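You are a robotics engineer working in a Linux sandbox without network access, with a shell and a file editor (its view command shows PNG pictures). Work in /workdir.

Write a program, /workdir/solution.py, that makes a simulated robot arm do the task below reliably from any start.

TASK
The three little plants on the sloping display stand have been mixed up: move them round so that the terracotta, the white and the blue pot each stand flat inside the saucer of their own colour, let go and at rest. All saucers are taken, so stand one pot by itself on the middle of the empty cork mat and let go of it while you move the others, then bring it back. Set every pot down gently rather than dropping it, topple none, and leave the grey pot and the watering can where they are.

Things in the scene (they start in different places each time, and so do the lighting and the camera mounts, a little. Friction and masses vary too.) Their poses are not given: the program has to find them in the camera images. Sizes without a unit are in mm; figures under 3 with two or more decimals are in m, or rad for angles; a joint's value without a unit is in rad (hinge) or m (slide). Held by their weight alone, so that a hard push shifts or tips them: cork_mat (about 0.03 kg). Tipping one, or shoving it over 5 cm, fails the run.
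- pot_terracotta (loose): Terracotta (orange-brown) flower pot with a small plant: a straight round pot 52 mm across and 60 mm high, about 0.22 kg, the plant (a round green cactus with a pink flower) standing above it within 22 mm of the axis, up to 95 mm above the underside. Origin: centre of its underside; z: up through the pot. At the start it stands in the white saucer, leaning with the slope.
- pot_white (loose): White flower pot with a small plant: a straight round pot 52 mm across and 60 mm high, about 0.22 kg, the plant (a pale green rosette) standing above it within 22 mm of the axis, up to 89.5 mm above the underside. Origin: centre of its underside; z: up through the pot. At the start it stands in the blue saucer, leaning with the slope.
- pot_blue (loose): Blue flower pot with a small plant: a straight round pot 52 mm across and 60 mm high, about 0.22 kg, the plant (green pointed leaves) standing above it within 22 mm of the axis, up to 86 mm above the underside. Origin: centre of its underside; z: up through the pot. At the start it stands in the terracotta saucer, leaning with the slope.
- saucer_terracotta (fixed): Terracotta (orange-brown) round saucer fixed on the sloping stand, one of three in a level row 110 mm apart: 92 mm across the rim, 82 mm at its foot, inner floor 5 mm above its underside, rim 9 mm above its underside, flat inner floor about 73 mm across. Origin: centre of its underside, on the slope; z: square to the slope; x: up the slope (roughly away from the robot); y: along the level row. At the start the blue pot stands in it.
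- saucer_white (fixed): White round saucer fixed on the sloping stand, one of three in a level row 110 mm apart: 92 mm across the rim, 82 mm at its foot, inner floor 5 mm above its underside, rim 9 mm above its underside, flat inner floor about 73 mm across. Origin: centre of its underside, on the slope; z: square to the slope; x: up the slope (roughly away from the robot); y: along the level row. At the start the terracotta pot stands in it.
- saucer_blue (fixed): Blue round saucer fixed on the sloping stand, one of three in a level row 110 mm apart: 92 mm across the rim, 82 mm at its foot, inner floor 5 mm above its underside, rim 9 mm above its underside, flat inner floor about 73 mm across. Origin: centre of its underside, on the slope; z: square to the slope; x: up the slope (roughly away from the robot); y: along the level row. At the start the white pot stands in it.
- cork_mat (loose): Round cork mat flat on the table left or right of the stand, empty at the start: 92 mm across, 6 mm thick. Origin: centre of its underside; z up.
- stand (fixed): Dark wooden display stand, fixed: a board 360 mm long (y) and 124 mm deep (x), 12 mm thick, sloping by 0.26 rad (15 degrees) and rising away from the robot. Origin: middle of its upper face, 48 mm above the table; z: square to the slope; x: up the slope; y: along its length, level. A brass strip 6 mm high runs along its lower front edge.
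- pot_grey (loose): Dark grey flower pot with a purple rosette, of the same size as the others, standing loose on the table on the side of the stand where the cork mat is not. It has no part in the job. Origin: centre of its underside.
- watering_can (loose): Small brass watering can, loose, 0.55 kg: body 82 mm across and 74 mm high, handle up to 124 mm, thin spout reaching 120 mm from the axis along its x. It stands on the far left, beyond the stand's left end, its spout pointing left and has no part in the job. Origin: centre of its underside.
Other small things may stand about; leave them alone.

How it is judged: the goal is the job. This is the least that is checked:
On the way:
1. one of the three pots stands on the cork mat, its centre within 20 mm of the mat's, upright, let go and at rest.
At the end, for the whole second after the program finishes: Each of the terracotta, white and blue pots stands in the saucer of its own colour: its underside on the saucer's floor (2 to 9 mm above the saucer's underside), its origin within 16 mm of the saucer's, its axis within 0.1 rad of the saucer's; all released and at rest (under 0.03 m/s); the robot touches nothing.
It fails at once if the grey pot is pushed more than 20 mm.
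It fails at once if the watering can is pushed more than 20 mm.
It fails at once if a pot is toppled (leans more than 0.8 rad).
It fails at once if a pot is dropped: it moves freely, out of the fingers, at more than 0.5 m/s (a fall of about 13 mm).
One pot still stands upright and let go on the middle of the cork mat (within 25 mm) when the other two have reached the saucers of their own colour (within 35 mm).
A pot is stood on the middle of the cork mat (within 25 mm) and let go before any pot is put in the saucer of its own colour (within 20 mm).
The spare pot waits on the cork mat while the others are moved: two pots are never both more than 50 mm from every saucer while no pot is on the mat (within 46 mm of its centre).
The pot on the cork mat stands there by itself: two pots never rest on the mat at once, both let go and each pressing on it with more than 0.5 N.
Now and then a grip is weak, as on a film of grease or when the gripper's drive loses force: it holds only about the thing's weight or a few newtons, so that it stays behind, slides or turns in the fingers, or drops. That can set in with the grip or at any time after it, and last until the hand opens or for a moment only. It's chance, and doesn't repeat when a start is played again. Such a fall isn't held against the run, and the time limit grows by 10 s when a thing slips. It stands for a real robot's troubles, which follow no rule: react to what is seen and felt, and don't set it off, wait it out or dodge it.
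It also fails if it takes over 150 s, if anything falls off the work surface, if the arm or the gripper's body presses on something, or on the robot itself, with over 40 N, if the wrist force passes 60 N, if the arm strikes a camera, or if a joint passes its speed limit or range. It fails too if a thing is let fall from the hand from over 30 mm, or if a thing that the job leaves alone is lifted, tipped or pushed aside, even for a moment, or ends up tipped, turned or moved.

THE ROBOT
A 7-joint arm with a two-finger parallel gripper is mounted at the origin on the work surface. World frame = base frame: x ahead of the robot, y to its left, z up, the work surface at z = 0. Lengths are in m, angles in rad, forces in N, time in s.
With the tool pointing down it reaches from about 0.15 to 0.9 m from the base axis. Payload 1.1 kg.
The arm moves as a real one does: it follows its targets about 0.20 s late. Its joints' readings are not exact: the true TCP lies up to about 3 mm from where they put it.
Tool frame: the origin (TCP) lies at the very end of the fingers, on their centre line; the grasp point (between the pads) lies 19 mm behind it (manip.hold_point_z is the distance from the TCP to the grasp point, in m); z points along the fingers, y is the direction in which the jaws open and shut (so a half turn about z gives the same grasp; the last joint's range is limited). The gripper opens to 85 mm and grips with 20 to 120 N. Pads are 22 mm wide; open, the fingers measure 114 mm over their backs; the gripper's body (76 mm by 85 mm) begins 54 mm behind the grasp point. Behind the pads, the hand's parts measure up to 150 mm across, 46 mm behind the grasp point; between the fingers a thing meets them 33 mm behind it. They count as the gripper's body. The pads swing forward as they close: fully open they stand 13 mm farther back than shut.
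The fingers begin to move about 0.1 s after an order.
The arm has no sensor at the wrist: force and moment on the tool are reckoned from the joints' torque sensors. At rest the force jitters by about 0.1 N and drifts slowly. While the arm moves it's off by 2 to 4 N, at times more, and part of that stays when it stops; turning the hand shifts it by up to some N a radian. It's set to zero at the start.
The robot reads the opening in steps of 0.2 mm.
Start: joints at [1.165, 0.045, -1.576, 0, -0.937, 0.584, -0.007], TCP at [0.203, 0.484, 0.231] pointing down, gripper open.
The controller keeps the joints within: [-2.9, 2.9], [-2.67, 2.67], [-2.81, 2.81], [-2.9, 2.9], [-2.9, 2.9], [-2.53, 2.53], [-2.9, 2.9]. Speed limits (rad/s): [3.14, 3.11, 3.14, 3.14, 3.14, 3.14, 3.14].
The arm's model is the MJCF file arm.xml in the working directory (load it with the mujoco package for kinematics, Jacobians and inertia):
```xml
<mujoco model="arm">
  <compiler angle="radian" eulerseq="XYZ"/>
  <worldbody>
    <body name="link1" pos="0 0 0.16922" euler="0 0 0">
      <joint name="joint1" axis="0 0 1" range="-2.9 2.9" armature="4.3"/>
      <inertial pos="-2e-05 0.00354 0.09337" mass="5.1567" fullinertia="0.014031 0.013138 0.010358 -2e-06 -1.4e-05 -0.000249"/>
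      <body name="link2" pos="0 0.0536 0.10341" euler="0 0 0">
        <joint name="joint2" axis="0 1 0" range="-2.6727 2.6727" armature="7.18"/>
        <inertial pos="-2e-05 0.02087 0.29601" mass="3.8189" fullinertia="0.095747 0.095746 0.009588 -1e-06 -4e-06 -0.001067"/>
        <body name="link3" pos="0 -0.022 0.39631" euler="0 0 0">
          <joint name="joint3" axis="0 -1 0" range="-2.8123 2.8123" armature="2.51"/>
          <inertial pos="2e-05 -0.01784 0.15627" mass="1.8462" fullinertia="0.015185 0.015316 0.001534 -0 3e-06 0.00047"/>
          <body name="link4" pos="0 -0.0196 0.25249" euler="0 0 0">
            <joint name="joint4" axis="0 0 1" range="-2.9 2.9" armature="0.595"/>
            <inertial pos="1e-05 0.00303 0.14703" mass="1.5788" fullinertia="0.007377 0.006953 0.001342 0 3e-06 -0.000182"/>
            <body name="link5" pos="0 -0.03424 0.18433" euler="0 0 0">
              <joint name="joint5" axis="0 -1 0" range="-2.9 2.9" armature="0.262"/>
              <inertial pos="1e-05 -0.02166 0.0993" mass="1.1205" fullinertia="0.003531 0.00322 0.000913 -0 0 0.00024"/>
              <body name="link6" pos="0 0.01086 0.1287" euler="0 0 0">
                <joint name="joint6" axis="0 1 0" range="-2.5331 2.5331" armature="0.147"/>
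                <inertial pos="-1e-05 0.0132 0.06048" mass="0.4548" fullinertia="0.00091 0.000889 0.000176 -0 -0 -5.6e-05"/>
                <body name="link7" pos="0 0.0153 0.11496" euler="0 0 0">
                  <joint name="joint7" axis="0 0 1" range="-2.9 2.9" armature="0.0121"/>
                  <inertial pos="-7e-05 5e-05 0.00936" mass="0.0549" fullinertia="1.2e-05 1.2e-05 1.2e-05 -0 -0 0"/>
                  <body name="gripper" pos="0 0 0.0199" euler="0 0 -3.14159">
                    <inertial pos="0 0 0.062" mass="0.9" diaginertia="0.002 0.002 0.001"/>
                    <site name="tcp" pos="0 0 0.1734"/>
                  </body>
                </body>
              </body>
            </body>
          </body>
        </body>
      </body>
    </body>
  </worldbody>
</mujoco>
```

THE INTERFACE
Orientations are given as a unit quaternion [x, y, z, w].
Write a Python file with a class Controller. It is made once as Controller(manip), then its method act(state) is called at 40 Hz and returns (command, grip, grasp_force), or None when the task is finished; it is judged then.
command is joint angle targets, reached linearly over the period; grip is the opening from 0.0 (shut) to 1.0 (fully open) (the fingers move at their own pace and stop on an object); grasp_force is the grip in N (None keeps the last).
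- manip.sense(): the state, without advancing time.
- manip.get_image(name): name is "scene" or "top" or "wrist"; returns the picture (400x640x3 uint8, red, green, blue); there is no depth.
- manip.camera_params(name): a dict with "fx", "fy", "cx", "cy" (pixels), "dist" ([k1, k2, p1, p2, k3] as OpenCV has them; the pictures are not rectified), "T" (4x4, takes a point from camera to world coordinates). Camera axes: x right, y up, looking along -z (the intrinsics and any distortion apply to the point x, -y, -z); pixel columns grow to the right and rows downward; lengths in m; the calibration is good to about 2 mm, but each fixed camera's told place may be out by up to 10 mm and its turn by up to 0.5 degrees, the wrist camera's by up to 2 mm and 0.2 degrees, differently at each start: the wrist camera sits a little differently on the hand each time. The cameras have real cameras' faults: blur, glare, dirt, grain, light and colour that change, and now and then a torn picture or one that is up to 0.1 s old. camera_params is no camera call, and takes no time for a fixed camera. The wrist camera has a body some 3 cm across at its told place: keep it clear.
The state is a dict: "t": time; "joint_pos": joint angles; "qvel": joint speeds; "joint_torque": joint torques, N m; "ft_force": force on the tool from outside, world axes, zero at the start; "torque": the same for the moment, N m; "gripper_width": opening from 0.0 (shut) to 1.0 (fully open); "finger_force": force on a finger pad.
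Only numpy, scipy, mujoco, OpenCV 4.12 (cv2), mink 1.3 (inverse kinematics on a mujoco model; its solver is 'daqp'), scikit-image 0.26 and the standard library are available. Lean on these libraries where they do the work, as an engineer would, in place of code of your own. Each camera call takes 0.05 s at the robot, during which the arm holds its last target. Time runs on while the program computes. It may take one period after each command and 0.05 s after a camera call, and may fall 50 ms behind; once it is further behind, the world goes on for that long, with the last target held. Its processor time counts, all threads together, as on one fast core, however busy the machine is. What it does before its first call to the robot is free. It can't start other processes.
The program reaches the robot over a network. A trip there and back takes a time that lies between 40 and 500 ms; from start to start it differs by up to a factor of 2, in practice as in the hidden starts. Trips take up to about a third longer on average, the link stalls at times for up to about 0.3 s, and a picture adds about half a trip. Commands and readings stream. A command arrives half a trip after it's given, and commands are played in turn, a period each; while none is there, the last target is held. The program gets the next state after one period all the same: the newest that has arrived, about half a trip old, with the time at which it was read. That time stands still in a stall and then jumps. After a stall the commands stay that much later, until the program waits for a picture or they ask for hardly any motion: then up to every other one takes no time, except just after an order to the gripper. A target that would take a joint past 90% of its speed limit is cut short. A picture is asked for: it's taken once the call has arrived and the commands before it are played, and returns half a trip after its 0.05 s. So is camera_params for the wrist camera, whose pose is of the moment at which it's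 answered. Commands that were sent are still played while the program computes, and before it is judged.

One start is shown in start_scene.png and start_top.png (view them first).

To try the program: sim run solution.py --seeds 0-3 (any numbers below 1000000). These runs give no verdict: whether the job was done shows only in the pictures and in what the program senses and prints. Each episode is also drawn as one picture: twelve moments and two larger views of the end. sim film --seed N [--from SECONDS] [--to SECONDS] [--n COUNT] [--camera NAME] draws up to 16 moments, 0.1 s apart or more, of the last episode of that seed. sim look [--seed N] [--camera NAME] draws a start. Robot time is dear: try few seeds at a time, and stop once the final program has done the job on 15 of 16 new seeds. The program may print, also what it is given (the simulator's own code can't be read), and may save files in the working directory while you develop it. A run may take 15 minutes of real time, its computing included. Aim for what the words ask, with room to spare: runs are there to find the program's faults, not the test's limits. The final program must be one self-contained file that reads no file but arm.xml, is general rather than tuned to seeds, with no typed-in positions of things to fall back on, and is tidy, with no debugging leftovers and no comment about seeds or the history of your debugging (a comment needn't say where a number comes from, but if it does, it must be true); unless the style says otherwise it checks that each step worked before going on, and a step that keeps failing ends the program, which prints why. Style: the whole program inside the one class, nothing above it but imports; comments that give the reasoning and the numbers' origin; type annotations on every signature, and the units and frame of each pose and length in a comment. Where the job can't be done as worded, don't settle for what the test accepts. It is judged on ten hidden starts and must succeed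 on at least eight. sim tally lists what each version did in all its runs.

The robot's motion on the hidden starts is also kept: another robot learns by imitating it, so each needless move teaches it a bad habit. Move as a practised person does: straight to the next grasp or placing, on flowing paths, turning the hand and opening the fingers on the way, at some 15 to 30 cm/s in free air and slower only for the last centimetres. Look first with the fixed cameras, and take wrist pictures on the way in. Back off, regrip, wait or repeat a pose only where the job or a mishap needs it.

View /workdir/start_scene.png

View /workdir/start_top.png

```bash
cd /workdir; ls -la; cat arm.xml; sim --help; sim run --help; sim look --help; sim film --help; nproc; python -V
```

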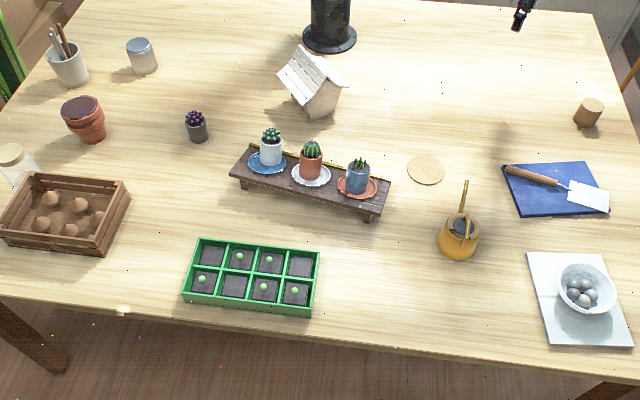

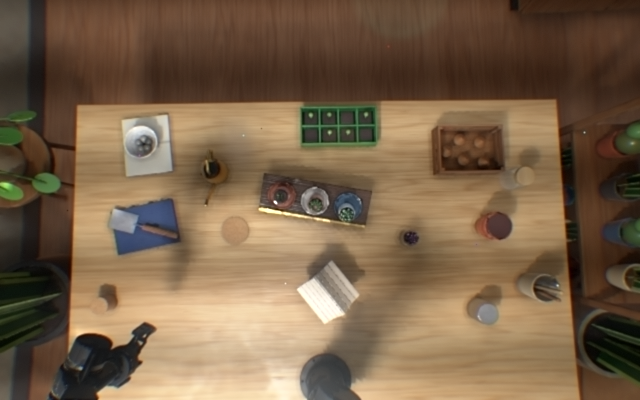

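```text
total 716
drwxr-xr-x  3 agent agent   4096 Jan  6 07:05 .
drwxr-xr-x 23 root  root    4096 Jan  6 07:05 ..
-rw-r--r--  1 agent agent   2405 Jan  1  1970 arm.xml
drwxr-xr-x  2 agent agent   4096 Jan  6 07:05 pics
-rw-r--r--  1 agent agent 423307 Jan  1  1970 start_scene.png
-rw-r--r--  1 agent agent 286896 Jan  1  1970 start_top.png
<mujoco model="arm">
  <compiler angle="radian" eulerseq="XYZ"/>
  <worldbody>
    <body name="link1" pos="0 0 0.16922" euler="0 0 0">
      <joint name="joint1" axis="0 0 1" range="-2.9 2.9" armature="4.3"/>
      <inertial pos="-2e-05 0.00354 0.09337" mass="5.1567" fullinertia="0.014031 0.013138 0.010358 -2e-06 -1.4e-05 -0.000249"/>
      <body name="link2" pos="0 0.0536 0.10341" euler="0 0 0">
        <joint name="joint2" axis="0 1 0" range="-2.6727 2.6727" armature="7.18"/>
        <inertial pos="-2e-05 0.02087 0.29601" mass="3.8189" fullinertia="0.095747 0.095746 0.009588 -1e-06 -4e-06 -0.001067"/>
        <body name="link3" pos="0 -0.022 0.39631" euler="0 0 0">
          <joint name="joint3" axis="0 -1 0" range="-2.8123 2.8123" armature="2.51"/>
          <inertial pos="2e-05 -0.01784 0.15627" mass="1.8462" fullinertia="0.015185 0.015316 0.001534 -0 3e-06 0.00047"/>
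          <body name="link4" pos="0 -0.0196 0.25249" euler="0 0 0">
            <joint name="joint4" axis="0 0 1" range="-2.9 2.9" armature="0.595"/>
            <inertial pos="1e-05 0.00303 0.14703" mass="1.5788" fullinertia="0.007377 0.006953 0.001342 0 3e-06 -0.000182"/>
            <body name="link5" pos="0 -0.03424 0.18433" euler="0 0 0">
              <joint name="joint5" axis="0 -1 0" range="-2.9 2.9" armature="0.262"/>
              <inertial pos="1e-05 -0.02166 0.0993" mass="1.1205" fullinertia="0.003531 0.00322 0.000913 -0 0 0.00024"/>
              <body name="link6" pos="0 0.01086 0.1287" euler="0 0 0">
                <joint name="joint6" axis="0 1 0" range="-2.5331 2.5331" armature="0.147"/>
                <inertial pos="-1e-05 0.0132 0.06048" mass="0.4548" fullinertia="0.00091 0.000889 0.000176 -0 -0 -5.6e-05"/>
                <body name="link7" pos="0 0.0153 0.11496" euler="0 0 0">
                  <joint name="joint7" axis="0 0 1" range="-2.9 2.9" armature="0.0121"/>
                  <inertial pos="-7e-05 5e-05 0.00936" mass="0.0549" fullinertia="1.2e-05 1.2e-05 1.2e-05 -0 -0 0"/>
                  <body name="gripper" pos="0 0 0.0199" euler="0 0 -3.14159">
                    <inertial pos="0 0 0.062" mass="0.9" diaginertia="0.002 0.002 0.001"/>
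                    <site name="tcp" pos="0 0 0.1734"/>
                  </body>
                </body>
              </body>
            </body>
          </body>
        </body>
      </body>
    </body>
  </worldbody>
</mujoco>usage: sim [-h] {run,look,film,tally} ...

positional arguments:
  {run,look,film,tally}

options:
  -h, --help            show this help message and exit
usage: sim run [-h] [--seeds SEEDS] [--film] program

positional arguments:
  program

options:
  -h, --help     show this help message and exit
  --seeds SEEDS
  --film
usage: sim look [-h] [--seed SEED] [--camera CAMERA]

options:
  -h, --help       show this help message and exit
  --seed SEED
  --camera CAMERA
usage: sim film [-h] [--seed SEED] [--from START] [--to STOP] [--n N]
                [--camera CAMERA]

options:
  -h, --help       show this help message and exit
  --seed SEED
  --from START
  --to STOP
  --n N
  --camera CAMERA
4
Python 3.13.15
```

```bash
cd /workdir; for s in 1 2 3; do sim look --seed $s; done; sim look --seed 1 --camera wrist; ls pics; sim tally
```

```text
picture: /workdir/pics/look_1.png
picture: /workdir/pics/look_2.png
picture: /workdir/pics/look_3.png
picture: /workdir/pics/look_4.png
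look_1.png
look_2.png
look_3.png
look_4.png
no runs yet
```

View /workdir/pics/look_1.png

View /workdir/pics/look_2.png

View /workdir/pics/look_3.png

View /workdir/pics/look_4.png

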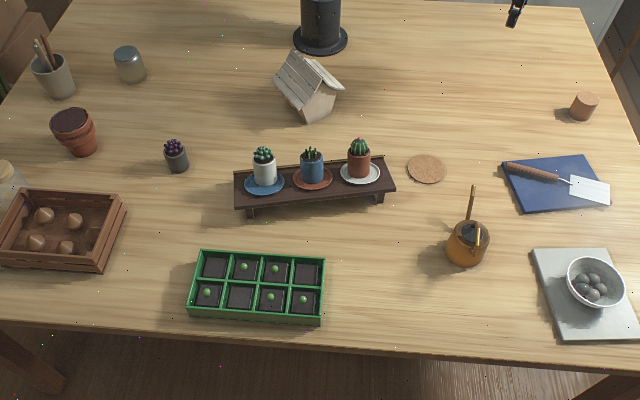

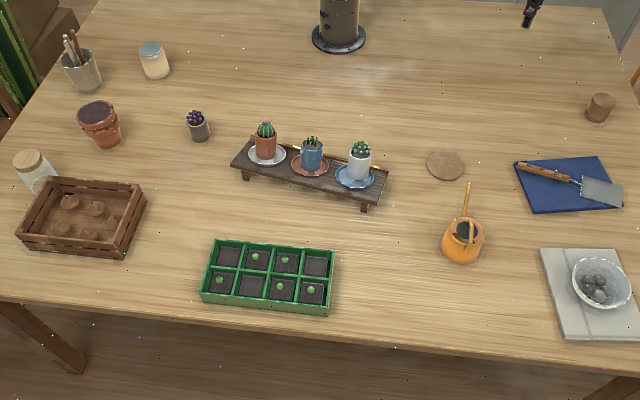

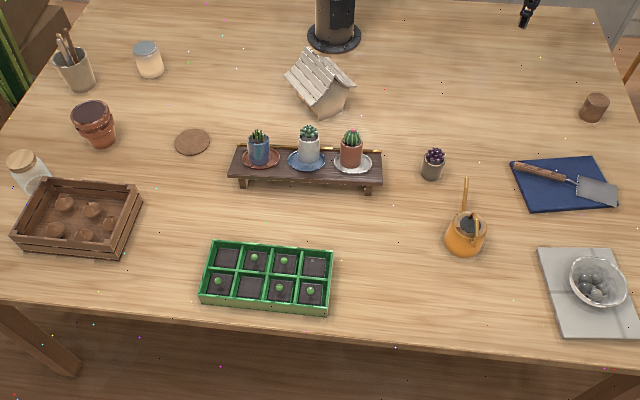

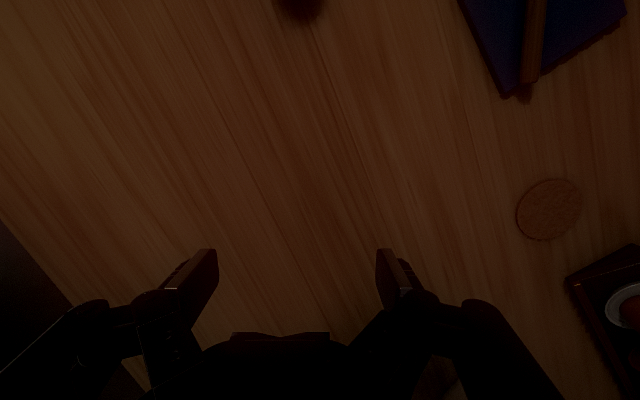

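```bash
cd /workdir; mkdir -p dev data; cat > dev/probe0.py <<'E'
import numpy as np, pickle, time
class Controller:
    def __init__(s, manip):
        s.m=manip; s.n=0
        print([a for a in dir(manip) if not a.startswith('_')], manip.hold_point_z)
    def act(s, st):
        s.n+=1
        if s.n==1:
            print(st)
            d={'st':st}
            for c in ['scene','top','wrist','wrist','wrist']:
                im=s.m.get_image(c); t=s.m.sense()['t']; p=s.m.camera_params(c)
                print(c,im.mean(),t,s.m.sense()['t'],p)
                d[c]=(im,p)
            pickle.dump(d,open('data/p0_%d.pkl'%int(time.time()*1000),'wb'))
        print(st['t'])
        if s.n>4: return None
        return st['joint_pos'],1.0,None
E
sim run dev/probe0.py --seeds 1; ls data pics
```

```text
seed 1: ran (3.74 s)
  peaks (forces smoothed over 0.04 s; joint_speed as a share of its limit): {'wrist_N': 0.06, 'joint_speed': 0.0}
  printed:
    ['IKError', 'camera_params', 'get_image', 'hold_point_z', 'sense'] 0.0187
    {'t': 0.0, 'joint_pos': array([ 1.16550265e+00,  4.52131210e-02, -1.57651754e+00,  6.60514334e-05,
           -9.36927389e-01,  5.84405672e-01, -7.50641475e-03]), 'qvel': array([-1.78956041e-03,  2.08670054e-05,  2.05729609e-03,  2.41319840e-03,
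            2.78338029e-03,  2.06870617e-03,  1.06905710e-03]), 'joint_torque': array([ -0.03490685, -23.0321258 ,  26.85694844,  -0.63624869,
             1.55242451,   0.03078621,   0.03860503]), 'ft_force': array([0., 0., 0.]), 'torque': array([ 0.0020677 , -0.00473081,  0.00139966]), 'finger_force': 0.0, 'gripper_width': 0.9989929742388759}
    scene 124.33012369791666 0.2333 0.2333 {'fx': 489.59, 'fy': 489.59, 'cx': 316.41, 'cy': 177.19, 'dist': array([0., 0., 0., 0., 0.]), 'T': array([[-0.08095101, -0.78372523,  0.61580979,  1.27769756],
           [ 0.99668231, -0.06888418,  0.04335132,  0.08525477],
           [ 0.00844403,  0.61727606,  0.78670132,  0.92470381],
           [ 0.        ,  0.        ,  0.        ,  1.        ]])}
    top 97.37504296875 0.5333 0.5333 {'fx': 356.4222222222222, 'fy': 356.4222222222222, 'cx': 319.5, 'cy': 199.5, 'dist': array([-0.05,  0.06,  0.  ,  0.  ,  0.  ]), 'T': array([[-0.02000184,  0.99664858, -0.07931915,  0.50204517],
           [-0.99978764, -0.02033221, -0.00335946,  0.02736314],
           [-0.00496094,  0.07923511,  0.99684361,  1.22010596],
           [ 0.        ,  0.        ,  0.        ,  1.        ]])}
    wrist 26.646776041666666 0.8417 1.0667 {'fx': 268.5133333333333, 'fy': 268.5133333333333, 'cx': 319.5, 'cy': 199.5, 'dist': array([0., 0., 0., 0., 0.]), 'T': array([[ 9.22458983e-01,  3.69179850e-01,  1.13029480e-01,
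             2.41981241e-01],
           [-3.86094835e-01,  8.81702783e-01,  2.71165966e-01,
             5.49654765e-01],
           [ 4.50603112e-04, -2.93779580e-01,  9.55873085e-01,
             3.74750522e-01],
           [ 0.00000000e+00,  0.00000000e+00,  0.00000000e+00,
             1.00000000e+00]])}
    wrist 26.64109765625 1.3833 1.6083 {'fx': 268.5133333333333, 'fy': 268.5133333333333, 'cx': 319.5, 'cy': 199.5, 'dist': array([0., 0., 0., 0., 0.]), 'T': array([[ 9.22458985e-01,  3.69179904e-01,  1.13029288e-01,
             2.41981297e-01],
           [-3.86094831e-01,  8.81702814e-01,  2.71165871e-01,
             5.49654794e-01],
           [ 4.50749510e-04, -2.93779418e-01,  9.55873135e-01,
             3.74750530e-01],
           [ 0.00000000e+00,  0.00000000e+00,  0.00000000e+00,
             1.00000000e+00]])}
    wrist 43.7614921875 1.9 2.1167 {'fx': 268.5133333333333, 'fy': 268.5133333333333, 'cx': 319.5, 'cy': 199.5, 'dist': array([0., 0., 0., 0., 0.]), 'T': array([[ 9.22458987e-01,  3.69179914e-01,  1.13029241e-01,
             2.41981297e-01],
           [-3.86094826e-01,  8.81702777e-01,  2.71165999e-01,
             5.49654734e-01],
           [ 4.50844784e-04, -2.93779518e-01,  9.55873104e-01,
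             3.74750475e-01],
           [ 0.00000000e+00,  0.00000000e+00,  0.00000000e+00,
             1.00000000e+00]])}
    0.0
    2.1417
    2.1583
    2.1833
    2.2083
seed 1 drawn, picture: /workdir/pics/film_1_1.png
1 run
data:
p0_1799219273228.pkl

pics:
film_1_1.png
look_1.png
look_2.png
look_3.png
look_4.png
```

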